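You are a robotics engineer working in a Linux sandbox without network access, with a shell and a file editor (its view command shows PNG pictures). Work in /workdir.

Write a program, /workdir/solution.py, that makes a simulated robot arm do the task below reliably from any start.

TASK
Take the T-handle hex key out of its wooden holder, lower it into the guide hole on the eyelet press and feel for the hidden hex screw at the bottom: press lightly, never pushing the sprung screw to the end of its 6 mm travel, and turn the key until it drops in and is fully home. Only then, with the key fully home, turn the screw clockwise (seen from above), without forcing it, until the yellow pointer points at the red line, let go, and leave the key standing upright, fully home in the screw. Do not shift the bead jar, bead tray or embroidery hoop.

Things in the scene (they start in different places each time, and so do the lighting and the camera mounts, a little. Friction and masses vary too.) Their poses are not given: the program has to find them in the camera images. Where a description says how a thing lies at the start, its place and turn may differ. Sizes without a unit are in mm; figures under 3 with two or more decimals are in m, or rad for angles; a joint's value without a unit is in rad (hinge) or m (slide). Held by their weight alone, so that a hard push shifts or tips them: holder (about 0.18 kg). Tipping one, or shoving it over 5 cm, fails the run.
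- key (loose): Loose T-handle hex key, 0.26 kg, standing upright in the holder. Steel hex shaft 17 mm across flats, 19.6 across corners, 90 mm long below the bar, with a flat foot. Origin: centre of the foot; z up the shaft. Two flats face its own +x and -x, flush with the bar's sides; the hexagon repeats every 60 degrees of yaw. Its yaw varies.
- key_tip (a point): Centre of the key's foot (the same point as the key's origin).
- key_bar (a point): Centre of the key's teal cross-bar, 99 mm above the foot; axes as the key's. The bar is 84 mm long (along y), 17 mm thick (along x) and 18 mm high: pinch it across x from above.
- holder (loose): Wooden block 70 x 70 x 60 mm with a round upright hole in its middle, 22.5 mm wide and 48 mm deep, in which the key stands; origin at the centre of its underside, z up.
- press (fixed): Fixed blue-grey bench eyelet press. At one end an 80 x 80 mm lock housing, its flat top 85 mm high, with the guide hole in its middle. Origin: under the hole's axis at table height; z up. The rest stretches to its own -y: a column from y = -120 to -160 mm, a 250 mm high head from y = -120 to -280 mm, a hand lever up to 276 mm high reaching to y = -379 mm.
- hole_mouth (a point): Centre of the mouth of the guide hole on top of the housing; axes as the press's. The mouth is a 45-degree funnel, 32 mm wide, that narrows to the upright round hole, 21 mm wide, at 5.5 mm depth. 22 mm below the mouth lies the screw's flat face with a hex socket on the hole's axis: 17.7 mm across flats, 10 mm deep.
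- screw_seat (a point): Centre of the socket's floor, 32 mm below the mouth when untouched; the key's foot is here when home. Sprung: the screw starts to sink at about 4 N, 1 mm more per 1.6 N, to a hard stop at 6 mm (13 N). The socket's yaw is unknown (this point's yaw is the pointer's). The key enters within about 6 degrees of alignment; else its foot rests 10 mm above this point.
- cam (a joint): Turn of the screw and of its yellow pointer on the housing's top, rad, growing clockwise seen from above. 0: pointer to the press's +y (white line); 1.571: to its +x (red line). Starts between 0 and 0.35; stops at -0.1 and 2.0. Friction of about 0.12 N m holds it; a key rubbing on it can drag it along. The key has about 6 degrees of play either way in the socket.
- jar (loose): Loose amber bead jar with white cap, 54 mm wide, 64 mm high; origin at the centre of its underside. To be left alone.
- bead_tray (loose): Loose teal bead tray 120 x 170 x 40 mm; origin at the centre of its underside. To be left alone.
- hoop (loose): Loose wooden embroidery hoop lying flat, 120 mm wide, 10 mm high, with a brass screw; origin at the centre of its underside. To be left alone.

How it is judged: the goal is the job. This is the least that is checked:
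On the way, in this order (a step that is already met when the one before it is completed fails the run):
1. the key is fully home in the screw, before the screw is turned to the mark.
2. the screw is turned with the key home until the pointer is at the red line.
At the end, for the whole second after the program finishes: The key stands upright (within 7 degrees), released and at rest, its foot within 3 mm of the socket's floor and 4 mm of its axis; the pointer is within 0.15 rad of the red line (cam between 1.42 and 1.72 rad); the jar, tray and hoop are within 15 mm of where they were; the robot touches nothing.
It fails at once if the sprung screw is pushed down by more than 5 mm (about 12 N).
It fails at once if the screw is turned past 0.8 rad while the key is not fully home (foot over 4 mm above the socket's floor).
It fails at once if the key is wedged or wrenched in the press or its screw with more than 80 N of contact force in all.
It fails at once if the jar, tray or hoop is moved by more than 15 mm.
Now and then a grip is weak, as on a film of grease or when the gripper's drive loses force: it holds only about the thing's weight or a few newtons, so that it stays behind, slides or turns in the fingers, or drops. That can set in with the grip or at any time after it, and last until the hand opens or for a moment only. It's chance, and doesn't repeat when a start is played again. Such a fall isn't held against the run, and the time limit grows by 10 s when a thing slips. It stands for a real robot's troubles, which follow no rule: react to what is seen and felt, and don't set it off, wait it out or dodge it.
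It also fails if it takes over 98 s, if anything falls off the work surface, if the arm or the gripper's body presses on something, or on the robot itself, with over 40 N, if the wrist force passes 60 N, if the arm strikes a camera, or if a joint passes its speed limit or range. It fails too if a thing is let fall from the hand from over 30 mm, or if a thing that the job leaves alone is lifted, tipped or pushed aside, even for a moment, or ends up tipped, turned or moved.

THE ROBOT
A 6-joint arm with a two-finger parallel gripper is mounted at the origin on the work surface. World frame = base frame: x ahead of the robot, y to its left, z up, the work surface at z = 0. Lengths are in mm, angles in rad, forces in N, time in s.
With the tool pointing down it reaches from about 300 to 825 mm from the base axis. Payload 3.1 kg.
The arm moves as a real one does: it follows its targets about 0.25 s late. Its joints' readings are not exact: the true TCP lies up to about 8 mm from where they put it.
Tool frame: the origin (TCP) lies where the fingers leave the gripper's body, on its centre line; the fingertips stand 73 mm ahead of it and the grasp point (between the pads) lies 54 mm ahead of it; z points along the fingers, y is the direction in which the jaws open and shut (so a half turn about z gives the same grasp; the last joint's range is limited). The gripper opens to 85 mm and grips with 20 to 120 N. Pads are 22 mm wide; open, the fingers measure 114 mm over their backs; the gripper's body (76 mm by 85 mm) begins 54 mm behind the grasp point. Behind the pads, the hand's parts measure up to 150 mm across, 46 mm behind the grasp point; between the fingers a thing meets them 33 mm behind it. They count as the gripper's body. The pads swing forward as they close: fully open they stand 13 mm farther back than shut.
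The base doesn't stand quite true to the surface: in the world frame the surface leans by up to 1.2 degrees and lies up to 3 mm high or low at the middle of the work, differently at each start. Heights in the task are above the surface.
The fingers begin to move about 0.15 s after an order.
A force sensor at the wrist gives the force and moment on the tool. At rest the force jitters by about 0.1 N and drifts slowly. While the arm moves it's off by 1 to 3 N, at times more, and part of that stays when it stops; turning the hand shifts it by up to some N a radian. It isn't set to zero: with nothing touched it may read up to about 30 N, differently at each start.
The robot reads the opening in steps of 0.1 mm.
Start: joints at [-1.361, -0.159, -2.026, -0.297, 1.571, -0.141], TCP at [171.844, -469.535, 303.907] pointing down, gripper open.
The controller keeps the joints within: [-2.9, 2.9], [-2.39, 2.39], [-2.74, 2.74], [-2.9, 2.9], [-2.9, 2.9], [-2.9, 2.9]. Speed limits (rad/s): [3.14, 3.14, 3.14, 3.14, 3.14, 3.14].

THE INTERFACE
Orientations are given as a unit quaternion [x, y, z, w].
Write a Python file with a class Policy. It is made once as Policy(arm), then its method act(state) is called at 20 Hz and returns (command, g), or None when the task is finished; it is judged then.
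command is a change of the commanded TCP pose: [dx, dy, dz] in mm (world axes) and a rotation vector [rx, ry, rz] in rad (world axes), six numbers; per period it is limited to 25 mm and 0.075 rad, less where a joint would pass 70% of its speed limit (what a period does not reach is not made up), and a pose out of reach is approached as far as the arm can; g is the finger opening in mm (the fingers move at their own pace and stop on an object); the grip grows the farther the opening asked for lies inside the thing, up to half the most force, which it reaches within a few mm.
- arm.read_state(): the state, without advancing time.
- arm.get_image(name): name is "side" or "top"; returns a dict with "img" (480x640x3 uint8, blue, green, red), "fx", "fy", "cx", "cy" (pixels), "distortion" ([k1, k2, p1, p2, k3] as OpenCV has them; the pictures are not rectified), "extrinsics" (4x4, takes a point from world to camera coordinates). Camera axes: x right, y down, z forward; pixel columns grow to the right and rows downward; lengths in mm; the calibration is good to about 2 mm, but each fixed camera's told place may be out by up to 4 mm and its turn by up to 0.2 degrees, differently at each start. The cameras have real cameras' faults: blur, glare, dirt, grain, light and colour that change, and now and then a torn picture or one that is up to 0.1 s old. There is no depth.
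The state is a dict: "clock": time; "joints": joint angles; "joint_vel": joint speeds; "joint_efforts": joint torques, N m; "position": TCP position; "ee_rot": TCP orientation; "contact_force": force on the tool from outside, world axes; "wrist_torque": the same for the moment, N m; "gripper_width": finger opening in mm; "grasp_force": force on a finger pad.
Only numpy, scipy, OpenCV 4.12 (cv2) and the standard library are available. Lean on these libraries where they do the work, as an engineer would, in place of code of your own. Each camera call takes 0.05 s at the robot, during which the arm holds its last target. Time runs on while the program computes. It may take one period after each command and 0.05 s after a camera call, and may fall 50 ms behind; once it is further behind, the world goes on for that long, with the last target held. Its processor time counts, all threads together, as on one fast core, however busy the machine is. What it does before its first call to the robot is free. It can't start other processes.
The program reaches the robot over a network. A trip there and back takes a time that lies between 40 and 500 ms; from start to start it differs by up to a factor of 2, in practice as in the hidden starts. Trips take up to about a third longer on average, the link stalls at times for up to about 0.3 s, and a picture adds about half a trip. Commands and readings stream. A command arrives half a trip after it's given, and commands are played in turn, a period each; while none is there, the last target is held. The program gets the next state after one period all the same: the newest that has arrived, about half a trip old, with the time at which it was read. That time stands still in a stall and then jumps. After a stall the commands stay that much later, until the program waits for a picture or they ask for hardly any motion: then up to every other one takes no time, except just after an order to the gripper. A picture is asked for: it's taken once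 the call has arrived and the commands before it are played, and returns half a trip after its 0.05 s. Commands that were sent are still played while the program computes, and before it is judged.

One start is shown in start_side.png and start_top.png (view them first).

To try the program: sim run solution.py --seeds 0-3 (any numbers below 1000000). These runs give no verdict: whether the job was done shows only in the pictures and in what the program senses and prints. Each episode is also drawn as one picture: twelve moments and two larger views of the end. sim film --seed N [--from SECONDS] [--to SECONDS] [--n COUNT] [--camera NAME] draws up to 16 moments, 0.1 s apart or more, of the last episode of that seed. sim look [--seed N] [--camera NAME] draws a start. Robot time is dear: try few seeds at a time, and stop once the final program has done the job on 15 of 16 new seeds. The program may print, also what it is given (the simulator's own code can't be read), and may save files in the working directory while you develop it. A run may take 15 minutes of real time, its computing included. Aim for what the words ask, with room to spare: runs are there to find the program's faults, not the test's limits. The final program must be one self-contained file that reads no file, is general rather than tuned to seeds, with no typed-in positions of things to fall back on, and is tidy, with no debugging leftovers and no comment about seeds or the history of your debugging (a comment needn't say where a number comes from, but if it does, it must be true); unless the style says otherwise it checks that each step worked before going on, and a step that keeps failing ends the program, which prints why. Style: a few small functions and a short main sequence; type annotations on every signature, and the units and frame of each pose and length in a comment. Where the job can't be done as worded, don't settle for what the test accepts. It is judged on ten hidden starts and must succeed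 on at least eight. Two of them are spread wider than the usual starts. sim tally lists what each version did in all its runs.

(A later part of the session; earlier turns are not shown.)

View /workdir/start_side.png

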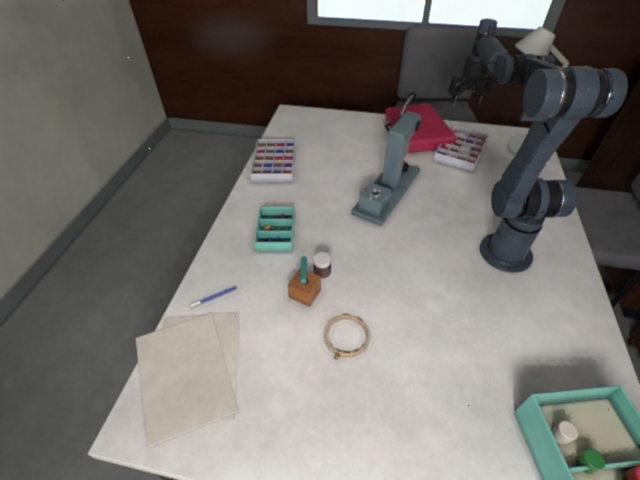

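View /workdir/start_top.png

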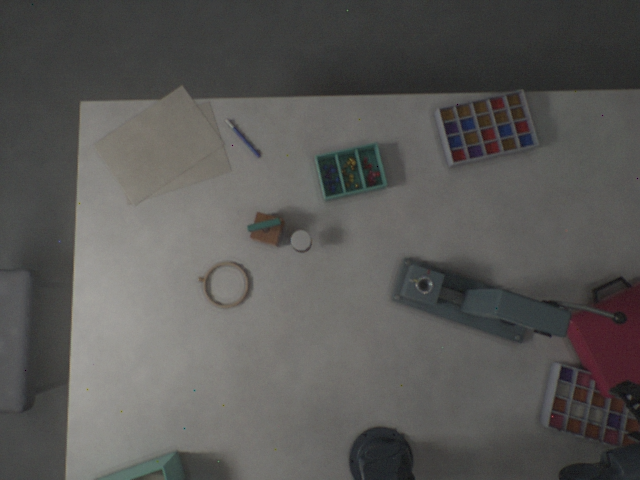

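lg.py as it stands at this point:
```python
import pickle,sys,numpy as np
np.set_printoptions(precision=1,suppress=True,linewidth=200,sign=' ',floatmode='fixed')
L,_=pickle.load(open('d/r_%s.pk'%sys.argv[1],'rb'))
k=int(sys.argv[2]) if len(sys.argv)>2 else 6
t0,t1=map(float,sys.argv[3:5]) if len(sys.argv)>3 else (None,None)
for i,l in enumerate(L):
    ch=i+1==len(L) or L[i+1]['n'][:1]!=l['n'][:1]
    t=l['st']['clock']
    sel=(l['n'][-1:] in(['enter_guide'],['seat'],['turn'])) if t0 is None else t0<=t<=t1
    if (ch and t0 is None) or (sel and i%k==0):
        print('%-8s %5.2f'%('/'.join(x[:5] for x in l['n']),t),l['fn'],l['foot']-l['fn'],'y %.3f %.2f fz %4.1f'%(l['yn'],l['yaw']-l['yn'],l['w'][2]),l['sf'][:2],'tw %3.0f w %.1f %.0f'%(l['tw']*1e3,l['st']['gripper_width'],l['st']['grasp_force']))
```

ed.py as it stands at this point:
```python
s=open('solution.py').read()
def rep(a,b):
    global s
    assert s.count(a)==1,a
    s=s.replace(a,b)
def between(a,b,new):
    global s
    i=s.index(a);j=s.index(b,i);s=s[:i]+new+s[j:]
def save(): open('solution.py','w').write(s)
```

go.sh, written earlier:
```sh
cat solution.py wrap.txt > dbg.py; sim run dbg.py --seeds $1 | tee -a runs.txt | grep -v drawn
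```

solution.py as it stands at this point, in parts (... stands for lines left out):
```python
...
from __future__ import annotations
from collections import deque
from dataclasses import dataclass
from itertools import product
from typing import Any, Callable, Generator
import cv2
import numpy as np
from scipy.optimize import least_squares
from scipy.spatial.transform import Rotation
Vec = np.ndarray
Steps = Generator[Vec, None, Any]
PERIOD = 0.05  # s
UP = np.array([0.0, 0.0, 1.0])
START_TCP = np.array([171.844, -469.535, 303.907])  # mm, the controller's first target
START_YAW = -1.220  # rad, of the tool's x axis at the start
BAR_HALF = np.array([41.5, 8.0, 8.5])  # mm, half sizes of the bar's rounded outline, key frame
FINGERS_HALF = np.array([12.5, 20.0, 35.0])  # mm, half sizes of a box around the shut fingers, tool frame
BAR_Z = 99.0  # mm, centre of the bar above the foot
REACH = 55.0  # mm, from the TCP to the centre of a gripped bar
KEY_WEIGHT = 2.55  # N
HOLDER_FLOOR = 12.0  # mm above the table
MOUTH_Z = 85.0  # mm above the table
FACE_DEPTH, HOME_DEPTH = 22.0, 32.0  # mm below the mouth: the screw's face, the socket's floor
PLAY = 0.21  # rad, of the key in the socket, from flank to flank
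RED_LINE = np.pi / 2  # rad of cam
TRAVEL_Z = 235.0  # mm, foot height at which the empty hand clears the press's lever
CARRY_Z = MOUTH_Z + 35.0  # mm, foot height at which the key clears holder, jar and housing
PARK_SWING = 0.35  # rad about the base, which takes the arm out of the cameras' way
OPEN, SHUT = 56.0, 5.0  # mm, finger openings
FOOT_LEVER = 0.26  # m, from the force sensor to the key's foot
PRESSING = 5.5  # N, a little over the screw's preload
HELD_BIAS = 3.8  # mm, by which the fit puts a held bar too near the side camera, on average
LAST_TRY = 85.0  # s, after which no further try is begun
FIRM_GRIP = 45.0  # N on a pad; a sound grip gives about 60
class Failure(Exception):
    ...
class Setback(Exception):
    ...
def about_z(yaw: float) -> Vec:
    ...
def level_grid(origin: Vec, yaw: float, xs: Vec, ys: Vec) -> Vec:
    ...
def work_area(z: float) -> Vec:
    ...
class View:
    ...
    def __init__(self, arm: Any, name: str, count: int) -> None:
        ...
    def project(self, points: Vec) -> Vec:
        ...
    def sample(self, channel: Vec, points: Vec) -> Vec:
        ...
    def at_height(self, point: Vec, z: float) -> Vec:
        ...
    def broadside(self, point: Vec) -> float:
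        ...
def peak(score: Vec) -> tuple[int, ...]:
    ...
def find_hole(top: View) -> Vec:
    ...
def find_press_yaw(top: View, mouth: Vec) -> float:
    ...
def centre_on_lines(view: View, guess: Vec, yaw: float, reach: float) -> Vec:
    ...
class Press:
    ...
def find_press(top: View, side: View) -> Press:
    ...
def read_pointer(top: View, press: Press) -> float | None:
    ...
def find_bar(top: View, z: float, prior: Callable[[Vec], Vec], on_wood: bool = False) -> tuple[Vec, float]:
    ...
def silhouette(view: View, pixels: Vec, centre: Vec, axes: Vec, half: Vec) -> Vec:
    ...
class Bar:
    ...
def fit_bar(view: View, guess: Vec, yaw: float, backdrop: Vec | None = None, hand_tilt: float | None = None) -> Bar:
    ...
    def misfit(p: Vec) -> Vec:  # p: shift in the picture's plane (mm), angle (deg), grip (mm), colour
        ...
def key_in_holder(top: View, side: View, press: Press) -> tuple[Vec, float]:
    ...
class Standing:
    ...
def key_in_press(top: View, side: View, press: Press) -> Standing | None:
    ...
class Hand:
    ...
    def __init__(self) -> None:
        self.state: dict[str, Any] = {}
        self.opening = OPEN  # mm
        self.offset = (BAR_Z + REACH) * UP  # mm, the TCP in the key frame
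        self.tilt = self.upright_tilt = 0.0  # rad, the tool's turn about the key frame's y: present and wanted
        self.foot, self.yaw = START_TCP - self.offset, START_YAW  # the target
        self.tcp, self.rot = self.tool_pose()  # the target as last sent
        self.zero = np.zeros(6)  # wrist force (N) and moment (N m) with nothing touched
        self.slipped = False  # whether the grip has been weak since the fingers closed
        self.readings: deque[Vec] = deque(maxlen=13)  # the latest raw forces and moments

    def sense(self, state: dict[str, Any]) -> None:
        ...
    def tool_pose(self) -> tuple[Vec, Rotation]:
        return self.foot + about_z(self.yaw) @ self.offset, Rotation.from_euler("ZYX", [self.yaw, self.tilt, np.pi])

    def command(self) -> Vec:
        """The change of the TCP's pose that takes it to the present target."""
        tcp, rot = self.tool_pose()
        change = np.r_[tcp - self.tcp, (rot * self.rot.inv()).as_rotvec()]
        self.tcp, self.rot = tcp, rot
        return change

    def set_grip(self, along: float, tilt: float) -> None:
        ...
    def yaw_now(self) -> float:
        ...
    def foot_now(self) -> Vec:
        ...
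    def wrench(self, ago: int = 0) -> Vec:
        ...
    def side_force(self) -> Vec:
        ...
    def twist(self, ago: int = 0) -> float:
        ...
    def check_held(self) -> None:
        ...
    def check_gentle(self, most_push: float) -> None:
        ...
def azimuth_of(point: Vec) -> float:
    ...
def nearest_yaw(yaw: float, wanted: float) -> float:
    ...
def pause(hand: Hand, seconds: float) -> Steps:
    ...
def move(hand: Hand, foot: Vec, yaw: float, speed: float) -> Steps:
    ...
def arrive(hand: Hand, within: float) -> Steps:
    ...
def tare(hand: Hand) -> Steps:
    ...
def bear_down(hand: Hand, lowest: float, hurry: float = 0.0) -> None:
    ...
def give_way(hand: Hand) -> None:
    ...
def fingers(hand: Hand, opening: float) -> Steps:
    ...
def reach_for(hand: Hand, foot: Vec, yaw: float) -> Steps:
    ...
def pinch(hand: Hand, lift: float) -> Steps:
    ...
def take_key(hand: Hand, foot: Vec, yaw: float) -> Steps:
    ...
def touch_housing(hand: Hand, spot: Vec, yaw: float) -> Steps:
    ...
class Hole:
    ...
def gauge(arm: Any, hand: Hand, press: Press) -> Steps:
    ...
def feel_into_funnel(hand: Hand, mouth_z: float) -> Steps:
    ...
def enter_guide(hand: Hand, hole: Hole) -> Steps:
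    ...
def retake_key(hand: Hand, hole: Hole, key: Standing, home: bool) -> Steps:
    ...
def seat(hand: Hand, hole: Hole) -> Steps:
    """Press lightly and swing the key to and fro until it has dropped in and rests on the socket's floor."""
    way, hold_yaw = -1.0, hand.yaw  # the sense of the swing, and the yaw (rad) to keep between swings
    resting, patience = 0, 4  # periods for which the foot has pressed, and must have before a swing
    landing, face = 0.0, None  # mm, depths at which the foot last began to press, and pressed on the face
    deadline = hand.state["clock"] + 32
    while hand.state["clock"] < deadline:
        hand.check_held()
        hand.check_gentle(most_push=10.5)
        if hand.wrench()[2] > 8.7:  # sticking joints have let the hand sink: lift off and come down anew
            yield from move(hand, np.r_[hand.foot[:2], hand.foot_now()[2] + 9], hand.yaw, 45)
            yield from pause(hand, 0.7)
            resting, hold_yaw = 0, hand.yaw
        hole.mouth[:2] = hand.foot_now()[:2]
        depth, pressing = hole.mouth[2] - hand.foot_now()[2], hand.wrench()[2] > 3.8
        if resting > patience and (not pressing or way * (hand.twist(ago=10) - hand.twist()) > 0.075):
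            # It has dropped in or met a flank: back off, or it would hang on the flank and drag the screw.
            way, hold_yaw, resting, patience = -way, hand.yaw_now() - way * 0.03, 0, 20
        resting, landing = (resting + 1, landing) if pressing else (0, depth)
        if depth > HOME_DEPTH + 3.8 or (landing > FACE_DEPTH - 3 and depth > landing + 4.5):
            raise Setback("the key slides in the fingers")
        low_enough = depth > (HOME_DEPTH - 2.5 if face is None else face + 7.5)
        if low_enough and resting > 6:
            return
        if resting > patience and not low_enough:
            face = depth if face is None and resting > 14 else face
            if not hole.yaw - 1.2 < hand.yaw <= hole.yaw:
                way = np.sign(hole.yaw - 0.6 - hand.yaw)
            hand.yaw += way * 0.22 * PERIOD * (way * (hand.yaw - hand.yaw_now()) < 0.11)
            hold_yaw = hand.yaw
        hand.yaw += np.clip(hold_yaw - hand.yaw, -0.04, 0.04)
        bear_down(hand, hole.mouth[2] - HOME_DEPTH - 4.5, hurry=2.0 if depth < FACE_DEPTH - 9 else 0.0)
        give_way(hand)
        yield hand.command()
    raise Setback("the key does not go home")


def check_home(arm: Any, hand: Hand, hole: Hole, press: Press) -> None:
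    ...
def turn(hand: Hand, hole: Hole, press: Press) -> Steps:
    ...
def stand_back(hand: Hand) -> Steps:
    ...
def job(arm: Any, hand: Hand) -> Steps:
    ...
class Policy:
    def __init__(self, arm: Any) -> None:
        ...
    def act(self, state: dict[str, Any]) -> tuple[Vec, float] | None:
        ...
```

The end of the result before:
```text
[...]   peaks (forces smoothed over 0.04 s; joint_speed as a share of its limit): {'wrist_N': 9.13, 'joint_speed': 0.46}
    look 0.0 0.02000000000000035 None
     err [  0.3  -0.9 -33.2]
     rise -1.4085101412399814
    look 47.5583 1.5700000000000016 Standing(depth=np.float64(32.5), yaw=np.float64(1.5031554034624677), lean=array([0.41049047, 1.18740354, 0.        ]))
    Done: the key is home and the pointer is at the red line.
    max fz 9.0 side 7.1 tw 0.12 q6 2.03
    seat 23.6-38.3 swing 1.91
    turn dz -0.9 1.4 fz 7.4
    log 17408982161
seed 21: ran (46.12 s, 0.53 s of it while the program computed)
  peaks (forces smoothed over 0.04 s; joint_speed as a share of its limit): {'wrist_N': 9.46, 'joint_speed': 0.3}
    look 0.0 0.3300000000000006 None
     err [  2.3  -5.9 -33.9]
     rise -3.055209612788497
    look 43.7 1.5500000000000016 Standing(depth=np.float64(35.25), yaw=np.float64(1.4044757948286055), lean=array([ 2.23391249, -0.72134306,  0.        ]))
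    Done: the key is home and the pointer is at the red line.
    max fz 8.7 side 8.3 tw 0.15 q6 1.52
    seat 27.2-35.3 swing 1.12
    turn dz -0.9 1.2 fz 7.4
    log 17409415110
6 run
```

```bash
cd /workdir; python3 lg.py 17380412760 8 25 55; python3 lg.py 17408982161 10 25 38
```

```text
seat     25.22 [504.2  -4.4  64.4] [ 0.1  0.8 -2.1] y 0.638 0.00 fz  0.7 [ 0.8  2.3] tw  -3 w 16.0 60
seat     25.61 [504.2  -4.1  62.3] [ 0.1  0.6 -2.1] y 0.638 0.00 fz  0.3 [ 0.7  1.0] tw   7 w 16.0 60
seat     26.01 [504.6  -3.9  60.8] [-0.2  0.4 -1.9] y 0.638 0.00 fz  3.1 [-0.9  0.3] tw  -1 w 16.0 61
seat     26.40 [504.6  -3.9  59.6] [-0.3  0.4 -0.8] y 0.638 -0.04 fz  6.0 [-1.0 -0.1] tw  -7 w 16.0 61
seat     26.81 [504.5  -3.9  59.2] [-0.2  0.4 -0.4] y 0.592 -0.09 fz  6.5 [ 0.2 -0.3] tw  27 w 16.0 61
seat     27.21 [504.4  -3.7  59.0] [-0.1  0.2 -0.2] y 0.507 -0.09 fz  6.6 [ 0.5 -0.8] tw   0 w 16.0 61
seat     27.62 [504.4  -3.9  58.9] [-0.1  0.4 -0.1] y 0.417 -0.09 fz  6.5 [ 0.3 -0.7] tw  -7 w 16.0 61
seat     28.02 [504.5  -4.1  58.9] [-0.1  0.5 -0.1] y 0.328 -0.09 fz  6.5 [ 0.7 -0.7] tw  -4 w 16.0 61
seat     28.41 [504.5  -4.1  58.9] [-0.1  0.5 -0.1] y 0.242 -0.09 fz  6.7 [ 1.2 -0.7] tw   5 w 16.0 61
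seat     28.82 [504.5  -4.0  58.9] [-0.0  0.4 -0.1] y 0.152 -0.09 fz  6.8 [ 1.4 -0.6] tw  -6 w 16.0 61
seat     29.21 [504.5  -3.9  58.9] [ 0.1  0.3 -0.1] y 0.067 -0.09 fz  6.4 [ 1.3 -0.6] tw -16 w 16.0 61
seat     29.61 [504.5  -4.1  58.9] [ 0.1  0.4 -0.1] y -0.022 -0.09 fz  6.5 [ 1.3 -0.6] tw  -1 w 16.0 61
seat     30.02 [504.5  -4.3  58.7] [ 0.2  0.5  0.1] y -0.112 -0.09 fz  6.9 [ 2.3 -2.2] tw  -1 w 16.0 61
seat     30.41 [504.5  -4.2  58.6] [ 0.5  0.1  0.2] y -0.197 -0.09 fz  7.5 [ 3.8 -3.7] tw   8 w 16.0 62
seat     30.81 [504.6  -4.3  58.3] [ 0.9 -0.2  0.5] y -0.282 -0.09 fz  8.1 [ 4.4 -4.3] tw  -5 w 16.0 62
seat/move 31.22 [504.6  -4.2  57.9] [ 1.0 -0.5  6.6] y -0.370 -0.04 fz  9.0 [ 5.4 -3.3] tw -18 w 16.0 62
seat/pause 31.62 [504.5  -4.3  59.3] [ 1.1 -0.4  7.8] y -0.405 -0.00 fz  5.6 [ 9.3 -3.6] tw -19 w 16.0 61
seat/pause 31.93 [504.1  -4.2  60.9] [ 1.5 -0.5  6.2] y -0.407 -0.00 fz  2.0 [10.1 -3.8] tw  -7 w 16.0 61
seat     32.41 [504.3  -4.2  61.1] [ 2.2 -0.8 -1.9] y -0.407 -0.00 fz  1.5 [10.6 -3.9] tw   7 w 16.0 61
seat     32.82 [506.0  -4.3  59.0] [ 0.6 -0.9 -0.5] y -0.407 -0.03 fz  7.1 [-1.6 -1.4] tw  -8 w 16.0 62
seat     33.21 [506.2  -4.4  58.2] [ 0.1 -1.0  0.3] y -0.439 -0.09 fz  8.2 [-3.3 -1.6] tw  10 w 16.0 62
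seat     33.62 [506.1  -4.4  58.2] [-0.1 -1.1  0.3] y -0.524 -0.00 fz  8.2 [-2.5 -1.4] tw -17 w 16.0 62
seat/move 34.02 [506.1  -4.4  58.1] [-0.2 -1.1  1.7] y -0.525 0.06 fz  9.0 [-1.6 -1.6] tw -24 w 16.0 62
seat/pause 34.41 [505.9  -4.4  58.1] [-0.0 -1.2  9.0] y -0.470 0.01 fz  8.6 [-1.3 -2.2] tw -23 w 16.0 62
seat/pause 34.81 [504.3  -4.2  61.4] [ 1.6 -1.4  5.7] y -0.462 0.00 fz -0.8 [ 6.6 -3.5] tw  20 w 16.0 60
seat     35.22 [504.2  -4.2  61.8] [ 2.0 -1.6 -2.2] y -0.462 0.00 fz -1.7 [ 7.3 -3.7] tw  -2 w 16.0 60
seat     35.62 [506.2  -4.7  61.1] [ 0.4 -1.4 -2.0] y -0.461 -0.00 fz  3.1 [-2.6 -1.2] tw  -5 w 16.0 61
seat     36.02 [506.7  -5.5  59.5] [-0.4 -0.6 -0.5] y -0.462 0.04 fz  7.3 [-4.6  0.7] tw -19 w 16.0 62
seat     36.41 [506.5  -5.6  59.1] [-0.6 -0.4 -0.1] y -0.418 0.09 fz  7.6 [-3.8  0.6] tw  -0 w 16.0 62
seat     36.81 [506.2  -5.8  58.7] [-0.6 -0.2  0.4] y -0.333 0.09 fz  7.6 [-2.6  0.4] tw  18 w 16.0 61
seat     37.21 [506.0  -5.8  58.4] [-0.6 -0.2  0.6] y -0.245 0.09 fz  8.3 [-2.0  0.2] tw  14 w 16.0 61
seat     37.62 [505.9  -5.8  58.3] [-0.6 -0.1  0.8] y -0.155 0.09 fz  8.1 [-1.6  0.1] tw  17 w 16.0 62
seat     38.01 [505.9  -5.8  58.2] [-0.6 -0.2  0.8] y -0.069 0.09 fz  7.7 [-1.1  0.0] tw   8 w 16.0 61
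seat     38.42 [505.8  -5.7  58.1] [-0.6 -0.2  0.9] y 0.021 0.09 fz  8.0 [-1.2  0.3] tw  -1 w 16.0 62
seat     38.82 [505.7  -5.5  58.0] [-0.6 -0.4  1.1] y 0.109 0.09 fz  7.9 [-1.7  0.3] tw   5 w 16.0 62
seat     39.21 [505.6  -5.4  57.8] [-0.6 -0.5  1.2] y 0.195 0.09 fz  8.3 [-2.2  0.2] tw   5 w 16.0 62
seat/move 39.62 [505.5  -5.4  57.7] [-0.6 -0.5  8.6] y 0.283 0.02 fz  8.7 [-2.1  0.1] tw   7 w 16.0 62
seat/pause 40.02 [503.6  -5.0  61.3] [ 1.3 -0.9  5.5] y 0.307 0.00 fz  3.6 [ 3.2 -0.4] tw  29 w 16.0 60
seat     40.42 [504.3  -5.5  65.4] [ 0.6 -0.4 -2.2] y 0.308 0.00 fz -0.3 [ 0.3  0.5] tw -14 w 16.0 60
seat     40.80 [504.9  -5.4  66.5] [ 0.0 -0.5 -3.3] y 0.309 -0.00 fz -0.4 [-0.1  0.5] tw  -7 w 16.0 60
seat     41.21 [505.7  -4.4  65.3] [-1.2 -1.5 -2.1] y 0.312 -0.00 fz  0.8 [-4.8  0.9] tw  -3 w 16.0 61
seat     41.61 [505.0  -5.4  63.7] [-0.7 -0.3 -2.1] y 0.309 -0.00 fz  0.5 [-1.3  1.9] tw   5 w 16.0 60
seat     42.01 [504.5  -5.6  61.8] [-0.3  0.0 -2.1] y 0.308 -0.00 fz  0.4 [-0.0  1.5] tw   3 w 16.0 60
seat     42.41 [504.6  -5.6  60.5] [-0.4  0.1 -1.6] y 0.308 -0.00 fz  4.5 [-1.4  2.0] tw   1 w 16.0 61
seat     42.82 [504.5  -5.6  59.6] [-0.4  0.3 -0.6] y 0.308 0.07 fz  6.3 [-0.5  2.2] tw   3 w 16.0 61
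seat     43.21 [504.3  -5.6  59.2] [-0.2  0.4 -0.2] y 0.371 0.09 fz  6.7 [ 0.1  2.2] tw  -8 w 16.0 61
seat     43.62 [504.2  -5.6  59.1] [-0.1  0.6 -0.1] y 0.460 0.09 fz  6.7 [-0.3  2.3] tw  11 w 16.0 61
seat     44.02 [504.1  -5.6  59.0] [-0.1  0.8 -0.0] y 0.548 0.09 fz  7.1 [-1.1  2.5] tw  -6 w 16.0 61
seat     44.41 [504.1  -5.2  59.0] [-0.1  0.5 -0.0] y 0.624 -0.05 fz  6.5 [-1.1  1.0] tw -16 w 16.0 61
seat     44.81 [504.2  -5.0  59.1] [-0.2  0.3 -0.1] y 0.574 -0.09 fz  6.8 [-0.1  0.1] tw  37 w 16.0 61
seat     45.21 [504.1  -4.9  59.0] [-0.1  0.3 -0.0] y 0.487 -0.09 fz  6.6 [ 0.5 -0.2] tw   3 w 16.0 61
seat     45.61 [504.0  -4.8  58.8] [-0.0  0.2  0.2] y 0.399 -0.09 fz  7.1 [ 0.4 -0.3] tw  -5 w 16.0 61
seat     46.01 [504.0  -4.8  58.8] [-0.0  0.2  0.2] y 0.311 -0.09 fz  6.9 [ 0.4 -0.3] tw  -5 w 16.0 61
seat     46.41 [504.0  -4.8  58.7] [ 0.0  0.2  0.3] y 0.225 -0.09 fz  7.0 [ 0.9 -0.4] tw  -3 w 16.0 61
seat     46.81 [504.0  -4.9  58.7] [ 0.0  0.2  0.3] y 0.138 -0.09 fz  7.3 [ 1.0 -0.4] tw  -5 w 16.0 61
seat     47.22 [504.0  -5.0  58.7] [ 0.1  0.4  0.3] y 0.049 -0.09 fz  7.1 [ 1.3 -0.5] tw -10 w 16.0 61
seat     47.60 [504.0  -5.2  58.9] [ 0.1  0.5  0.0] y -0.036 -0.10 fz  7.0 [ 0.9 -0.8] tw  -5 w 16.0 61
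seat     48.01 [504.0  -5.1  59.0] [ 0.2  0.3  0.0] y -0.126 -0.09 fz  7.1 [ 1.2 -0.9] tw -12 w 16.0 61
seat     48.42 [504.0  -5.2  59.0] [ 0.2  0.4  0.0] y -0.216 -0.09 fz  7.0 [ 1.1 -0.8] tw -11 w 16.0 61
seat     48.81 [504.0  -5.2  59.0] [ 0.3  0.4 -0.0] y -0.302 -0.09 fz  6.6 [ 1.5 -0.7] tw -12 w 16.0 61
seat     49.22 [504.0  -5.3  59.0] [ 0.4  0.4 -0.0] y -0.392 -0.09 fz  6.6 [ 1.6 -0.6] tw -21 w 16.0 61
seat     49.61 [504.0  -5.0  59.0] [ 0.6  0.1 -0.0] y -0.478 -0.09 fz  7.1 [ 1.4 -1.3] tw -15 w 16.0 61
seat     50.01 [504.2  -4.9  58.7] [ 0.4 -0.2  0.3] y -0.548 0.06 fz  7.4 [ 0.7 -1.2] tw -16 w 16.0 61
seat     50.42 [504.4  -4.7  58.7] [ 0.2 -0.3  0.2] y -0.490 0.09 fz  7.1 [ 0.7 -0.1] tw -12 w 16.0 61
seat     50.82 [504.5  -4.7  58.8] [ 0.1 -0.4  0.2] y -0.402 0.09 fz  6.9 [ 0.7 -0.2] tw  13 w 16.0 61
seat     51.21 [504.5  -4.7  58.8] [ 0.1 -0.4  0.2] y -0.316 0.10 fz  7.2 [ 0.7  0.0] tw   5 w 16.0 61
seat     51.61 [504.5  -4.6  58.7] [ 0.1 -0.5  0.2] y -0.228 0.10 fz  6.8 [ 0.4  0.1] tw  23 w 16.0 61
seat     52.01 [504.5  -4.4  58.8] [ 0.1 -0.6  0.2] y -0.140 0.10 fz  7.1 [ 0.5  0.1] tw  17 w 16.0 61
seat     52.42 [504.5  -4.5  58.7] [ 0.1 -0.6  0.3] y -0.050 0.09 fz  7.0 [ 1.0 -0.0] tw  15 w 16.0 60
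seat     52.81 [504.7  -4.8  57.9] [ 0.1 -0.2 -2.1] y 0.004 -0.08 fz  0.3 [ 0.7  0.0] tw  23 w 16.0 60
seat     53.20 [505.4  -4.8  56.6] [-0.7 -0.3 -2.0] y -0.064 -0.01 fz  0.9 [-2.9  0.4] tw -16 w 16.0 61
seat     53.61 [504.9  -4.9  54.8] [-0.3 -0.2 -2.2] y -0.071 -0.00 fz  0.2 [-0.5  0.4] tw  -3 w 16.0 60
seat     54.02 [504.8  -4.8  52.8] [-0.2 -0.2 -2.1] y -0.071 -0.00 fz  0.5 [ 0.7  0.5] tw   7 w 16.0 60
seat     54.41 [504.9  -4.7  51.3] [-0.2 -0.3 -2.0] y -0.070 -0.00 fz  1.8 [ 0.7  0.6] tw   9 w 16.0 61
turn     54.82 [504.9  -4.7  49.9] [-0.3 -0.3 -0.7] y -0.071 -0.01 fz  5.7 [-0.4  0.6] tw  -4 w 16.0 61
seat     25.29 [576.8 -10.8  68.1] [-0.2 -0.9 -2.1] y 0.632 -0.00 fz  0.6 [-1.2 -1.8] tw  13 w 15.9 61
seat     25.78 [576.9 -11.5  66.4] [-0.4 -0.2 -1.7] y 0.632 -0.00 fz  4.3 [-2.1  0.1] tw   7 w 15.9 61
seat     26.29 [576.7 -11.6  65.3] [-0.4 -0.1 -0.6] y 0.628 -0.07 fz  6.4 [-0.9  0.2] tw  -1 w 15.9 61
seat     26.79 [576.5 -11.4  64.9] [-0.1 -0.3 -0.2] y 0.532 -0.09 fz  6.6 [-0.0  0.2] tw  13 w 15.9 61
seat     27.28 [576.3 -11.3  64.5] [ 0.1 -0.3  0.2] y 0.424 -0.09 fz  7.2 [-0.1  0.2] tw   6 w 15.9 61
seat     27.79 [576.1 -11.6  64.3] [ 0.3 -0.1  0.4] y 0.312 -0.09 fz  7.8 [-0.1  0.3] tw   2 w 15.9 61
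seat     28.29 [576.0 -11.7  64.2] [ 0.4  0.0  0.5] y 0.202 -0.09 fz  7.7 [ 0.7 -0.2] tw   9 w 15.9 62
seat     28.79 [576.0 -11.8  64.2] [ 0.5  0.1  0.5] y 0.092 -0.09 fz  7.9 [ 2.4 -0.5] tw   0 w 15.9 62
seat     29.29 [576.0 -11.8  64.1] [ 0.8  0.0  0.6] y -0.018 -0.09 fz  8.0 [ 3.5 -0.5] tw   2 w 15.9 62
seat     29.79 [576.1 -11.8  63.8] [ 1.2 -0.0  0.9] y -0.128 -0.09 fz  8.6 [ 4.0 -0.4] tw  11 w 15.9 62
seat/move 30.13 [576.1 -11.8  63.5] [ 1.3  0.0  7.8] y -0.204 -0.06 fz  9.0 [ 4.1 -0.7] tw -11 w 15.9 62
seat/pause 30.78 [576.7 -11.7  65.8] [ 0.8 -0.1  6.8] y -0.260 -0.00 fz  5.4 [ 4.7 -0.1] tw   5 w 15.9 61
seat     31.28 [576.3 -11.6  67.8] [ 1.5 -0.2 -2.3] y -0.260 0.00 fz -1.6 [ 7.1  0.2] tw -18 w 15.9 60
seat     31.78 [578.2 -12.1  67.1] [ 0.1  0.3 -2.2] y -0.260 0.00 fz  0.1 [-0.0  0.0] tw -16 w 15.9 60
seat     32.29 [578.5 -12.1  65.5] [-0.3  0.3 -1.0] y -0.260 -0.02 fz  5.5 [-1.3  0.1] tw   1 w 15.9 61
seat     32.79 [578.4 -11.9  64.9] [-0.2  0.1 -0.4] y -0.304 -0.09 fz  6.5 [ 0.0  0.2] tw  17 w 15.9 61
seat     33.28 [578.3 -11.6  64.5] [-0.1 -0.2 -0.0] y -0.408 -0.09 fz  7.3 [ 0.4 -0.2] tw  -3 w 15.9 61
seat     33.79 [578.3 -12.0  64.2] [-0.1  0.2  0.3] y -0.521 -0.02 fz  7.8 [ 0.4 -0.2] tw -12 w 15.9 61
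seat     34.11 [578.3 -12.0  64.1] [-0.1  0.2  0.4] y -0.555 0.12 fz  7.7 [ 0.3 -0.2] tw  -0 w 15.9 61
seat     34.79 [578.0 -12.3  64.0] [ 0.2  0.5  0.5] y -0.457 0.12 fz  7.8 [-0.6  0.3] tw -30 w 15.9 61
seat     35.29 [577.8 -12.5  64.0] [ 0.4  0.7  0.5] y -0.351 0.11 fz  7.8 [-0.8  0.3] tw  10 w 15.9 61
seat     35.78 [577.7 -12.8  64.0] [ 0.5  1.0  0.5] y -0.254 0.09 fz  7.8 [-0.9  0.6] tw   3 w 15.9 62
seat     36.28 [577.6 -12.6  63.9] [ 0.5  0.9  0.6] y -0.153 0.10 fz  7.7 [-1.1  0.9] tw  -5 w 15.9 62
seat     36.79 [577.3 -11.9  62.8] [ 0.8  0.2 -2.3] y -0.037 -0.08 fz -0.4 [ 1.3  1.0] tw  26 w 15.9 60
seat     37.29 [578.1 -11.7  60.0] [ 0.1  0.1 -2.2] y -0.105 -0.01 fz  0.1 [-0.6  0.4] tw   0 w 15.9 60
seat     37.78 [578.1 -11.6  57.4] [ 0.0 -0.0 -2.1] y -0.112 -0.00 fz  0.5 [-0.9  0.5] tw   5 w 15.9 60
```

```bash
cd /workdir; cp solution.py v_nodither.py; python3 - <<'E'
from ed import *
rep("        self.tcp, self.rot = self.tool_pose()  # the target as last sent\n","        self.wiggle = np.zeros(3)  # mm, an offset from the target that dies away by itself\n        self.tcp, self.rot = self.tool_pose()  # the target as last sent\n")
rep("        return self.foot + about_z(self.yaw) @ self.offset, Rotation.from_euler(\"ZYX\", [self.yaw, self.tilt, np.pi])",
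"        tcp = self.foot + self.wiggle + about_z(self.yaw) @ self.offset\n        return tcp, Rotation.from_euler(\"ZYX\", [self.yaw, self.tilt, np.pi])")
rep("        self.tcp, self.rot = tcp, rot\n","        self.tcp, self.rot, self.wiggle = tcp, rot, 0.75 * self.wiggle\n")
rep("            hold_yaw = hand.yaw\n        hand.yaw +=","            hold_yaw = hand.yaw\n            hand.wiggle[:2] += [1.0, 0.7] * np.cos(2 * np.pi * np.array([1.3, 0.9]) * resting * PERIOD)\n        hand.yaw +=")
save()
E
bash go.sh 18,20,13,1 | grep -v "fit \|printed"
```

```text
seed 18: ran (53.16 s, 0.6 s of it while the program computed)
  peaks (forces smoothed over 0.04 s; joint_speed as a share of its limit): {'wrist_N': 10.93, 'joint_speed': 0.45}
    look 0.0 0.2000000000000005 None
     err [  1.8   1.1 -32.5]
     rise 0.059266163412326114
    look 50.425 1.5800000000000018 Standing(depth=np.float64(31.25), yaw=np.float64(1.8134674797822792), lean=array([-0.56802871,  0.3889002 ,  0.        ]))
    Done: the key is home and the pointer is at the red line.
    max fz 10.9 side 10.4 tw 0.11 q6 1.61
    seat 27.7-41.2 swing 0.53
    turn dz -1.1 0.3 fz 7.2
    WEAK 8.6667 10.0583
    log 17521622251
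seed 20: ran (59.09 s, 0.62 s of it while the program computed)
  peaks (forces smoothed over 0.04 s; joint_speed as a share of its limit): {'wrist_N': 13.16, 'joint_speed': 0.46}
    look 0.0 0.02000000000000035 None
    Trying again: the key slides in the fingers.
    look 41.6583 0.02000000000000035 Standing(depth=np.float64(31.25), yaw=np.float64(3.039706270498087), lean=array([-0.23741622,  1.43027594,  0.        ]))
     err [ -2.4  -2.9 -32.2]
    look 56.65 1.5700000000000016 Standing(depth=np.float64(32.0), yaw=np.float64(1.48835821583559), lean=array([-0.03688425,  1.54783828,  0.        ]))
    Done: the key is home and the pointer is at the red line.
    max fz 10.0 side 11.4 tw 0.11 q6 2.03
    seat 26.1-47.9 swing 0.73
    turn dz -1.0 0.7 fz 6.3
    WEAK 10.9167 10.9167
    log 17535541491
seed 13: ran (44.78 s, 0.62 s of it while the program computed)
  peaks (forces smoothed over 0.04 s; joint_speed as a share of its limit): {'wrist_N': 8.67, 'joint_speed': 0.31}
    look 0.0 0.34000000000000064 None
     err [  1.7  -0.5 -33.4]
     rise -1.3287754264068632
    look 42.5083 1.5800000000000018 Standing(depth=np.float64(32.5), yaw=np.float64(2.019672967210743), lean=array([ 1.1851543 , -0.67197654,  0.        ]))
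    Done: the key is home and the pointer is at the red line.
    max fz 10.0 side 8.2 tw 0.14 q6 0.93
    seat 26.7-34.1 swing 0.50
    turn dz -0.9 0.2 fz 7.5
    log 17502643027
seed 1: ran (48.22 s, 0.51 s of it while the program computed)
  peaks (forces smoothed over 0.04 s; joint_speed as a share of its limit): {'wrist_N': 12.09, 'joint_speed': 0.28}
    look 0.0 0.15000000000000047 None
     err [  4.3  -7.  -33.2]
     rise -2.1078769740037187
    look 45.7 1.5600000000000018 Standing(depth=np.float64(29.0), yaw=np.float64(1.6948143193824339), lean=array([2.39680845, 0.5697818 , 0.        ]))
    Done: the key is home and the pointer is at the red line.
    max fz 9.4 side 11.3 tw 0.09 q6 1.61
    seat 25.6-36.9 swing 1.73
    turn dz -1.9 0.0 fz 9.4
    log 17514793805
4 run
```

```bash
cd /workdir; python3 lg.py 17521622251 4 29.5 41; echo; python3 lg.py 17535541491 4 28 39;  python3 lg.py 17521622251 6 8 13.5
```

```text
seat     29.57 [505.0  -5.8  60.2] [-0.2  0.3 -1.2] y 0.637 -0.00 fz  4.8 [-1.5  1.4] tw   1 w 16.0 62
seat     29.77 [505.1  -5.8  59.7] [-0.3  0.3 -0.8] y 0.637 -0.04 fz  6.0 [-1.4  1.2] tw -14 w 16.0 62
seat     29.96 [504.7  -5.8  59.2] [ 0.0  0.3 -0.3] y 0.626 -0.08 fz  6.5 [-0.1  0.7] tw  26 w 16.0 62
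seat     30.17 [503.9  -5.6  58.1] [ 1.0  0.2  0.8] y 0.593 -0.09 fz  8.0 [ 3.7  0.4] tw  38 w 16.0 62
seat     30.36 [503.8  -5.5  58.0] [ 1.2  0.1  0.9] y 0.555 -0.09 fz  8.2 [ 2.8  0.7] tw  28 w 16.0 62
seat/move 30.57 [504.3  -5.6  57.3] [ 0.8  0.2  2.0] y 0.508 -0.08 fz  9.5 [ 2.2  0.7] tw   5 w 16.0 62
seat/move 30.77 [504.4  -5.6  57.3] [ 0.7  0.2  7.6] y 0.470 -0.04 fz  9.4 [ 1.6 -0.0] tw   3 w 16.0 62
seat/pause 30.97 [504.3  -5.3  57.4] [ 0.7 -0.1  8.9] y 0.440 -0.01 fz  9.3 [ 2.3 -0.6] tw  21 w 16.0 62
seat/pause 31.18 [503.7  -5.0  59.8] [ 1.4 -0.4  6.5] y 0.430 -0.00 fz  6.1 [ 5.8 -0.8] tw  11 w 16.0 62
seat/pause 31.38 [503.6  -5.1  61.2] [ 1.5 -0.3  5.2] y 0.428 -0.00 fz  2.0 [ 7.2 -0.7] tw  -1 w 16.0 61
seat/pause 31.56 [503.6  -5.2  61.3] [ 1.5 -0.2  5.1] y 0.428 -0.00 fz -0.5 [ 8.9 -0.7] tw  -2 w 16.0 61
seat     31.77 [503.6  -5.2  61.3] [ 2.0 -0.3 -2.2] y 0.428 -0.00 fz -1.1 [ 9.3 -0.8] tw   8 w 16.0 61
seat     31.93 [503.8  -5.1  61.3] [ 2.3 -0.3 -2.3] y 0.428 -0.00 fz -1.2 [ 7.5 -0.3] tw -14 w 16.0 61
seat     32.17 [505.4  -5.3  60.4] [ 1.0 -0.2 -2.0] y 0.428 -0.00 fz  4.2 [-1.5  0.2] tw -47 w 16.0 62
seat     32.38 [506.1  -5.4  59.8] [ 0.2 -0.1 -1.4] y 0.428 -0.01 fz  5.7 [-1.1  0.2] tw -40 w 16.0 62
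seat     32.58 [506.3  -5.4  59.1] [-0.1 -0.1 -0.7] y 0.428 -0.06 fz  6.8 [-2.1  0.1] tw -25 w 16.0 62
seat     32.77 [505.9  -5.4  58.5] [ 0.3 -0.1 -0.1] y 0.410 -0.08 fz  7.5 [-0.3 -0.2] tw  17 w 16.0 62
seat     32.98 [505.3  -5.2  57.7] [ 0.9 -0.2  0.7] y 0.374 -0.09 fz  8.4 [ 1.4 -0.2] tw  10 w 16.0 62
seat     33.17 [505.3  -5.4  57.3] [ 0.9 -0.0  1.1] y 0.333 -0.09 fz  8.7 [ 0.4  0.1] tw  12 w 16.0 62
seat/move 33.38 [505.6  -5.6  56.2] [ 0.6  0.2  6.6] y 0.285 -0.04 fz 10.8 [-0.8 -0.1] tw  -1 w 16.0 63
seat/pause 33.57 [505.6  -5.7  56.2] [ 0.6  0.2  9.4] y 0.253 -0.01 fz 10.6 [-0.6 -0.1] tw   5 w 16.0 63
seat/pause 33.77 [505.2  -5.7  58.3] [ 1.0  0.2  7.3] y 0.243 -0.00 fz  8.2 [ 0.9 -0.4] tw   9 w 16.0 62
seat/pause 33.98 [505.0  -5.6  60.8] [ 1.2  0.2  4.9] y 0.241 0.00 fz  5.1 [ 2.6 -0.6] tw  -1 w 16.0 62
seat/pause 34.17 [505.0  -5.4  62.3] [ 1.2 -0.0  3.3] y 0.240 0.00 fz -0.6 [ 3.0 -0.4] tw -15 w 16.0 61
seat     34.37 [505.5  -5.5  64.0] [ 0.8  0.1 -3.0] y 0.240 0.00 fz -0.2 [ 0.1  0.0] tw  -4 w 16.0 61
seat     34.57 [505.7  -5.5  64.6] [ 0.5  0.1 -3.6] y 0.240 0.00 fz -0.5 [ 0.0 -0.0] tw -13 w 16.0 61
seat     34.77 [506.8  -5.5  64.7] [-0.7  0.1 -3.8] y 0.241 -0.00 fz  1.2 [-6.0  0.7] tw   8 w 16.0 61
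seat     34.98 [507.0  -5.6  64.2] [-1.2  0.2 -3.2] y 0.241 -0.00 fz  1.6 [-7.6  1.0] tw  -3 w 16.0 61
seat     35.17 [507.0  -5.6  64.2] [-1.7  0.2 -3.2] y 0.241 -0.00 fz  1.6 [-8.1  1.2] tw -13 w 16.0 61
seat     35.38 [506.8  -5.6  63.9] [-1.9  0.3 -2.9] y 0.241 -0.00 fz  1.3 [-6.7  0.8] tw  -2 w 16.0 61
seat     35.57 [506.6  -5.6  63.6] [-2.0  0.3 -2.6] y 0.241 -0.00 fz  1.1 [-5.3  0.6] tw   5 w 16.0 61
seat     35.77 [506.0  -5.5  62.7] [-1.6  0.3 -2.1] y 0.241 -0.00 fz  0.5 [-2.7  0.2] tw  13 w 16.0 61
seat     35.97 [505.3  -5.3  61.6] [-0.9  0.1 -2.2] y 0.241 -0.00 fz -0.2 [ 0.0 -0.0] tw  -7 w 16.0 61
seat     36.17 [504.9  -5.2  61.2] [-0.6  0.0 -2.1] y 0.241 -0.00 fz  1.3 [ 0.2 -0.1] tw  -7 w 16.0 61
seat     36.38 [504.8  -5.2  61.0] [-0.4 -0.0 -1.9] y 0.241 -0.00 fz  3.5 [-0.2 -0.2] tw   5 w 16.0 61
seat     36.57 [504.7  -5.2  60.8] [-0.3 -0.0 -1.7] y 0.241 -0.00 fz  4.0 [ 0.0 -0.2] tw   6 w 16.0 62
seat     36.77 [504.7  -5.2  60.3] [-0.3 -0.0 -1.3] y 0.241 -0.02 fz  4.4 [ 0.6 -0.3] tw  -2 w 16.0 62
seat     36.97 [504.6  -5.2  59.9] [-0.2 -0.0 -1.2] y 0.239 -0.06 fz  5.2 [ 0.4 -0.3] tw  -0 w 16.0 62
seat     37.17 [503.7  -5.2  58.7] [ 0.7  0.0 -0.0] y 0.214 -0.08 fz  8.1 [ 2.8 -0.7] tw   8 w 16.0 62
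seat/move 37.37 [503.6  -5.7  58.4] [ 1.0  0.4  1.7] y 0.177 -0.07 fz  8.6 [ 4.6 -0.6] tw  -3 w 16.0 62
seat/move 37.58 [503.7  -5.8  57.8] [ 0.9  0.5  8.2] y 0.134 -0.03 fz  9.4 [ 4.5 -0.7] tw  11 w 16.0 62
seat/pause 37.77 [504.0  -5.9  58.2] [ 0.5  0.6  9.2] y 0.115 -0.01 fz  7.3 [ 3.1 -0.4] tw  -2 w 16.0 62
seat/pause 37.97 [503.8  -6.3  61.1] [ 0.7  1.0  6.3] y 0.107 0.00 fz  2.9 [ 5.6 -0.8] tw -38 w 16.0 61
seat/pause 38.17 [503.4  -6.9  61.8] [ 1.1  1.6  5.6] y 0.103 0.01 fz -2.1 [ 9.9  0.0] tw -44 w 16.0 61
seat/pause 38.38 [503.3  -6.9  62.2] [ 1.2  1.6  5.2] y 0.103 0.01 fz -2.2 [10.2 -0.2] tw -32 w 16.0 61
seat     38.57 [503.3  -6.8  62.3] [ 1.7  1.6 -2.2] y 0.103 0.01 fz -2.4 [10.3 -0.3] tw -23 w 16.0 61
seat     38.77 [504.0  -6.7  62.5] [ 1.6  1.5 -2.5] y 0.103 0.01 fz -1.7 [ 7.8  0.3] tw   5 w 16.0 61
seat     38.98 [504.9  -6.5  61.0] [ 0.7  1.3 -2.1] y 0.105 0.00 fz  0.5 [ 0.2  0.0] tw  33 w 16.0 61
seat     39.17 [505.3  -5.9  59.8] [ 0.3  0.6 -2.2] y 0.107 0.00 fz  0.0 [ 0.9 -0.3] tw  31 w 16.0 61
seat     39.37 [505.4  -5.6  58.8] [ 0.2  0.3 -2.1] y 0.108 0.00 fz  0.4 [ 0.4 -0.3] tw  -6 w 16.0 61
seat     39.57 [505.5  -5.5  57.7] [ 0.1  0.2 -2.1] y 0.109 -0.00 fz  0.5 [ 0.2 -0.2] tw -19 w 16.0 61
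seat     39.77 [505.5  -5.5  56.7] [ 0.1  0.2 -2.0] y 0.109 -0.00 fz  0.9 [-0.2 -0.2] tw  -6 w 16.0 61
seat     39.98 [505.5  -5.5  55.6] [ 0.1  0.2 -2.0] y 0.109 -0.00 fz  1.2 [-0.3 -0.1] tw   5 w 16.0 61
seat     40.17 [505.6  -5.5  54.7] [ 0.0  0.2 -2.0] y 0.109 -0.00 fz  1.2 [-0.5 -0.1] tw  -9 w 16.0 61
seat     40.38 [505.6  -5.5  53.7] [ 0.0  0.2 -1.9] y 0.109 -0.00 fz  1.4 [-0.6 -0.1] tw -13 w 16.0 61
seat     40.57 [505.6  -5.5  52.8] [ 0.0  0.2 -1.9] y 0.109 0.00 fz  1.4 [-0.7 -0.2] tw -15 w 16.0 61
seat     40.77 [505.6  -5.6  51.8] [ 0.0  0.3 -1.9] y 0.108 0.00 fz  1.6 [-0.8 -0.5] tw -23 w 16.0 61
seat     40.97 [505.7  -5.6  51.2] [-0.2  0.3 -1.6] y 0.108 0.00 fz  3.9 [-2.1 -0.3] tw  -0 w 16.0 61

seat     28.07 [575.1 -15.6  69.5] [-0.4  0.0 -1.4] y 0.631 -0.00 fz  4.5 [-0.8  0.2] tw   2 w 15.6 66
seat     28.27 [575.1 -15.7  69.0] [-0.3  0.0 -1.2] y 0.631 -0.02 fz  5.2 [-0.4 -0.1] tw  -4 w 15.6 66
seat     28.46 [575.0 -15.7  68.6] [-0.2  0.0 -1.0] y 0.631 -0.07 fz  5.7 [ 0.2 -0.2] tw   1 w 15.6 66
seat     28.66 [574.1 -15.8  67.5] [ 0.7  0.2  0.2] y 0.605 -0.08 fz  7.2 [ 2.7 -0.3] tw  15 w 15.6 67
seat     28.87 [573.7 -16.2  66.9] [ 1.3  0.5  0.7] y 0.563 -0.09 fz  8.3 [ 3.6 -0.3] tw  12 w 15.6 67
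seat/move 29.07 [573.9 -15.9  66.2] [ 1.2  0.3  1.9] y 0.520 -0.08 fz  9.0 [ 3.1  1.1] tw  30 w 15.6 67
seat/move 29.27 [574.4 -15.6  66.1] [ 0.7 -0.0  7.6] y 0.475 -0.03 fz  9.3 [ 0.7  1.0] tw  23 w 15.6 67
seat/pause 29.47 [574.2 -15.5  66.0] [ 0.9 -0.1  9.2] y 0.451 -0.01 fz  9.3 [ 1.0  0.8] tw  11 w 15.6 67
seat/pause 29.67 [574.0 -15.5  68.0] [ 1.1 -0.1  7.2] y 0.444 -0.00 fz  6.7 [ 3.6  0.3] tw -23 w 15.6 66
seat/pause 29.87 [573.8 -15.5  70.3] [ 1.3 -0.1  4.9] y 0.443 0.00 fz  3.3 [ 4.0  0.7] tw -34 w 15.6 66
seat/pause 30.07 [574.0 -15.2  72.2] [ 1.1 -0.4  3.0] y 0.444 -0.00 fz -0.3 [ 2.4  1.2] tw -12 w 15.6 66
seat     30.13 [574.1 -15.1  72.8] [ 1.0 -0.5 -2.4] y 0.445 -0.00 fz -0.2 [ 0.7  0.6] tw  13 w 15.6 66
seat     30.47 [574.8 -15.4  74.6] [ 0.4 -0.2 -4.2] y 0.444 -0.00 fz -0.1 [-0.0  0.3] tw   2 w 15.6 66
seat     30.66 [575.3 -15.3  75.2] [-0.2 -0.3 -4.8] y 0.444 -0.00 fz -0.5 [-2.0  1.1] tw   1 w 15.6 66
seat     30.87 [576.0 -14.4  74.9] [-1.2 -1.2 -4.5] y 0.447 -0.00 fz  1.4 [-7.0  1.1] tw -14 w 15.6 66
seat     31.07 [576.1 -14.4  74.8] [-1.7 -1.1 -4.4] y 0.447 -0.00 fz  1.6 [-7.7  1.2] tw  -5 w 15.6 66
seat     31.27 [575.8 -14.4  74.4] [-1.8 -1.0 -4.0] y 0.446 -0.00 fz  1.2 [-6.5  0.8] tw  12 w 15.6 66
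seat     31.47 [575.6 -14.4  74.0] [-1.9 -1.0 -3.7] y 0.446 -0.00 fz  1.3 [-5.4  0.7] tw  -6 w 15.6 66
seat     31.67 [575.0 -14.4  73.0] [-1.5 -1.0 -2.7] y 0.446 -0.00 fz  0.7 [-2.9  0.3] tw  -7 w 15.6 66
seat     31.86 [574.3 -14.8  72.0] [-0.8 -0.6 -2.2] y 0.446 -0.00 fz -0.1 [-0.0  0.0] tw   9 w 15.6 66
seat     32.06 [573.8 -15.4  71.1] [-0.3  0.1 -2.2] y 0.444 0.00 fz -0.0 [ 0.0  0.3] tw   9 w 15.6 66
seat     32.27 [573.8 -15.5  70.3] [-0.3  0.1 -2.1] y 0.444 0.00 fz  0.5 [ 0.2  0.5] tw   0 w 15.6 66
seat     32.47 [573.9 -15.5  69.9] [-0.4  0.1 -1.7] y 0.444 0.00 fz  4.2 [-0.8  0.9] tw   0 w 15.6 66
seat     32.66 [573.8 -15.5  69.3] [-0.4  0.1 -1.2] y 0.444 -0.01 fz  5.1 [-0.4  0.7] tw -12 w 15.6 66
seat     32.87 [573.8 -15.5  68.9] [-0.3  0.1 -1.0] y 0.443 -0.05 fz  5.7 [ 0.2  0.6] tw  -8 w 15.6 66
seat     33.07 [573.1 -15.3  68.1] [ 0.4 -0.0 -0.2] y 0.423 -0.08 fz  6.6 [ 2.4  0.2] tw   6 w 15.6 67
seat     33.27 [572.7 -15.1  67.6] [ 1.0 -0.2  0.4] y 0.387 -0.09 fz  8.2 [ 4.9  0.7] tw  26 w 15.6 67
seat/move 33.47 [572.7 -14.8  67.1] [ 1.2 -0.5  1.2] y 0.346 -0.08 fz  8.7 [ 4.2  0.6] tw  30 w 15.6 67
seat/move 33.66 [573.4 -14.7  66.4] [ 0.5 -0.6  7.1] y 0.303 -0.03 fz  9.5 [ 1.0  0.6] tw   4 w 15.6 67
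seat/pause 33.87 [573.4 -14.6  66.4] [ 0.5 -0.7  9.7] y 0.277 -0.01 fz  9.5 [ 1.1 -0.1] tw -14 w 15.6 67
seat/pause 34.05 [573.2 -14.7  68.0] [ 0.7 -0.6  8.1] y 0.270 -0.00 fz  6.8 [ 4.3 -0.1] tw   5 w 15.6 66
seat/pause 34.11 [573.1 -14.7  69.0] [ 0.8 -0.6  7.1] y 0.269 -0.00 fz  4.4 [ 5.5  0.0] tw   4 w 15.6 66
seat/pause 34.47 [572.8 -14.6  70.2] [ 1.1 -0.6  5.9] y 0.268 -0.00 fz  1.7 [ 7.5 -0.2] tw  -4 w 15.6 66
seat     34.67 [572.8 -14.6  70.2] [ 1.5 -0.6 -1.9] y 0.268 -0.00 fz  1.4 [ 7.9 -0.1] tw   6 w 15.6 66
seat     34.86 [572.8 -14.6  70.3] [ 1.8 -0.7 -2.0] y 0.268 -0.00 fz  1.2 [ 7.9 -0.2] tw   4 w 15.6 66
seat     35.07 [574.1 -14.9  70.1] [ 0.7 -0.4 -1.9] y 0.268 -0.00 fz  3.2 [-0.6  0.7] tw -22 w 15.6 66
seat     35.27 [574.6 -15.0  69.1] [ 0.2 -0.2 -1.2] y 0.268 -0.00 fz  5.0 [-1.2  0.1] tw -17 w 15.6 66
seat     35.30 [574.6 -15.0  69.0] [ 0.1 -0.2 -1.1] y 0.268 -0.04 fz  5.4 [-1.3  0.2] tw -13 w 15.6 66
seat     35.67 [574.9 -15.1  68.4] [-0.2 -0.2 -1.0] y 0.268 -0.09 fz  6.1 [-1.8  0.2] tw  -1 w 15.6 66
seat     35.86 [574.3 -15.0  67.6] [ 0.3 -0.3 -0.2] y 0.250 -0.11 fz  7.1 [ 0.0 -0.1] tw  20 w 15.6 67
seat     36.06 [573.8 -15.0  66.8] [ 1.0 -0.2  0.6] y 0.215 -0.11 fz  8.5 [ 2.1  0.5] tw  32 w 15.6 67
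seat/move 36.26 [573.8 -14.8  66.6] [ 1.0 -0.5  1.2] y 0.173 -0.10 fz  8.8 [ 1.6  0.6] tw  34 w 15.6 67
seat/move 36.46 [574.3 -14.6  65.7] [ 0.5 -0.7  7.3] y 0.130 -0.06 fz  9.8 [ 0.1  0.6] tw  -2 w 15.6 67
seat/pause 36.67 [574.3 -14.4  65.8] [ 0.5 -0.9  9.8] y 0.091 -0.02 fz  9.7 [ 0.8  0.3] tw -17 w 15.6 67
seat/pause 36.87 [574.1 -14.3  66.2] [ 0.7 -1.0  9.4] y 0.075 -0.01 fz  9.4 [ 1.0  0.1] tw -11 w 15.6 67
seat/pause 37.07 [573.1 -14.0  67.0] [ 1.6 -1.2  8.6] y 0.068 0.00 fz  2.4 [ 7.8  0.2] tw -57 w 15.6 65
seat/pause 37.27 [573.0 -14.1  67.2] [ 1.8 -1.2  8.4] y 0.067 0.00 fz -5.0 [11.3 -0.0] tw -80 w 15.6 65
seat     37.47 [573.1 -14.1  67.6] [ 2.1 -1.2 -2.3] y 0.067 0.00 fz -4.5 [ 10.9   0.1] tw -65 w 15.6 65
seat     37.66 [573.5 -14.0  68.0] [ 2.2 -1.2 -2.7] y 0.067 0.00 fz -4.6 [ 10.9   0.1] tw   6 w 15.6 65
seat     37.87 [574.9 -13.9  66.9] [ 0.9 -1.3 -1.6] y 0.068 0.00 fz  4.2 [-2.4  1.2] tw  20 w 15.6 66
seat     38.07 [575.3 -13.9  65.6] [ 0.2 -1.2 -1.1] y 0.069 -0.02 fz  5.5 [-4.8  1.5] tw -17 w 15.6 66
seat     38.27 [575.4 -14.0  65.2] [-0.2 -1.0 -0.7] y 0.069 -0.07 fz  6.2 [-5.9  2.1] tw -24 w 15.6 66
seat     38.47 [574.5 -14.3  63.7] [ 0.6 -0.6  0.9] y 0.045 -0.08 fz  5.8 [-3.0  2.6] tw  10 w 15.6 66
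stand/finge 38.67 [573.9 -14.9  62.6] [ 1.2  0.0  1.9] y 0.005 -0.05 fz  2.6 [ 2.0  5.6] tw  58 w 15.6 66
stand/finge 38.87 [573.6 -18.1  62.7] [ 1.4  3.2  1.8] y -0.030 -0.01 fz  2.0 [-0.1 -0.0] tw  62 w 27.7 0
take_/pinch/finge  8.06 [ 573.9  149.8   12.0] [ 0.0 -0.1 -0.0] y -1.469 -0.00 fz  2.5 [-0.0  0.0] tw  -6 w 41.6 0
take_/pinch/finge/pause  8.36 [ 573.9  149.7   12.2] [-0.0 -0.1 -0.2] y -1.469 -0.00 fz  3.7 [-0.3 -0.1] tw  17 w 16.0 61
take_/pinch/move  8.67 [ 573.9  149.7   12.0] [ 0.0 -0.1  9.4] y -1.469 -0.00 fz  1.9 [ 0.3  0.0] tw   6 w 16.4 40
take_/pinch/move  8.97 [ 572.4  149.5   12.0] [  1.5   0.1  24.5] y -1.469 -0.00 fz  1.9 [ 0.4  0.1] tw  -2 w 16.4 39
take_/pinch/move  9.27 [ 573.0  149.6   28.9] [ 0.9  0.0  6.2] y -1.469 -0.00 fz -0.1 [ 0.0 -0.1] tw   2 w 16.4 39
take_/pinch/move  9.57 [ 573.6  149.7   35.2] [  0.3  -0.1 -16.2] y -1.469 -0.00 fz -0.1 [-0.3 -0.2] tw   6 w 16.4 39
take_/pinch/arriv  9.87 [ 576.1  150.0   30.6] [ -2.2  -0.4 -15.6] y -1.469 -0.00 fz  1.1 [-0.0 -0.0] tw  -3 w 16.4 39
take_/pinch/finge 10.17 [ 574.3  149.9   17.3] [-0.4 -0.2 -2.3] y -1.469 -0.00 fz  0.0 [ 0.0 -0.0] tw  10 w 16.4 39
take_/pinch/finge 10.47 [ 574.3  149.9   16.1] [-0.5 -0.3 -1.1] y -1.469 -0.00 fz  0.9 [ 0.2  0.1] tw   3 w 24.7 0
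take_/pinch/finge/pause 10.76 [ 574.2  149.9   15.7] [-0.3 -0.2 -0.7] y -1.469 -0.00 fz  2.6 [-0.0 -0.0] tw   3 w 56.0 0
take_/pinch/move 11.06 [ 573.9  149.8   15.1] [-0.0 -0.2 -3.1] y -1.469 -0.00 fz  2.5 [ 0.0 -0.0] tw   1 w 56.0 0
take_/pinch/finge 11.37 [ 573.7  149.8   13.0] [ 0.2 -0.2 -1.0] y -1.469 -0.00 fz  2.8 [ 0.0 -0.0] tw  -1 w 56.0 0
take_/pinch/finge/pause 11.67 [ 573.9  149.4   12.1] [-0.0  0.3 -0.1] y -1.470 0.00 fz  2.7 [-0.0 -0.0] tw  -2 w 17.7 1
take_/pinch/move 11.97 [ 574.0  149.4   12.3] [-0.1  0.2  1.6] y -1.470 0.00 fz  3.3 [ 0.1 -0.0] tw   3 w 16.0 61
take_/pinch/move 12.27 [ 574.0  149.4   12.3] [-0.1  0.2 18.3] y -1.470 0.00 fz  3.2 [ 0.2 -0.0] tw   5 w 16.0 61
take_/pinch/arriv 12.56 [ 571.0  148.9   16.6] [  2.9   0.7  20.4] y -1.470 0.00 fz -1.6 [-0.1  0.0] tw  -0 w 16.0 61
take_/move 12.87 [ 573.5  149.2   33.9] [  0.4   0.4  14.0] y -1.470 0.00 fz -0.4 [-0.3 -0.2] tw   5 w 16.0 61
take_/move 13.16 [ 573.7  149.2   41.3] [  0.2   0.4  37.2] y -1.469 0.00 fz -0.4 [-0.3 -0.2] tw   5 w 16.0 61
take_/move 13.46 [ 574.2  149.3   65.6] [-0.3  0.3 43.5] y -1.469 0.00 fz -0.5 [-0.4 -0.1] tw  14 w 16.0 61
```

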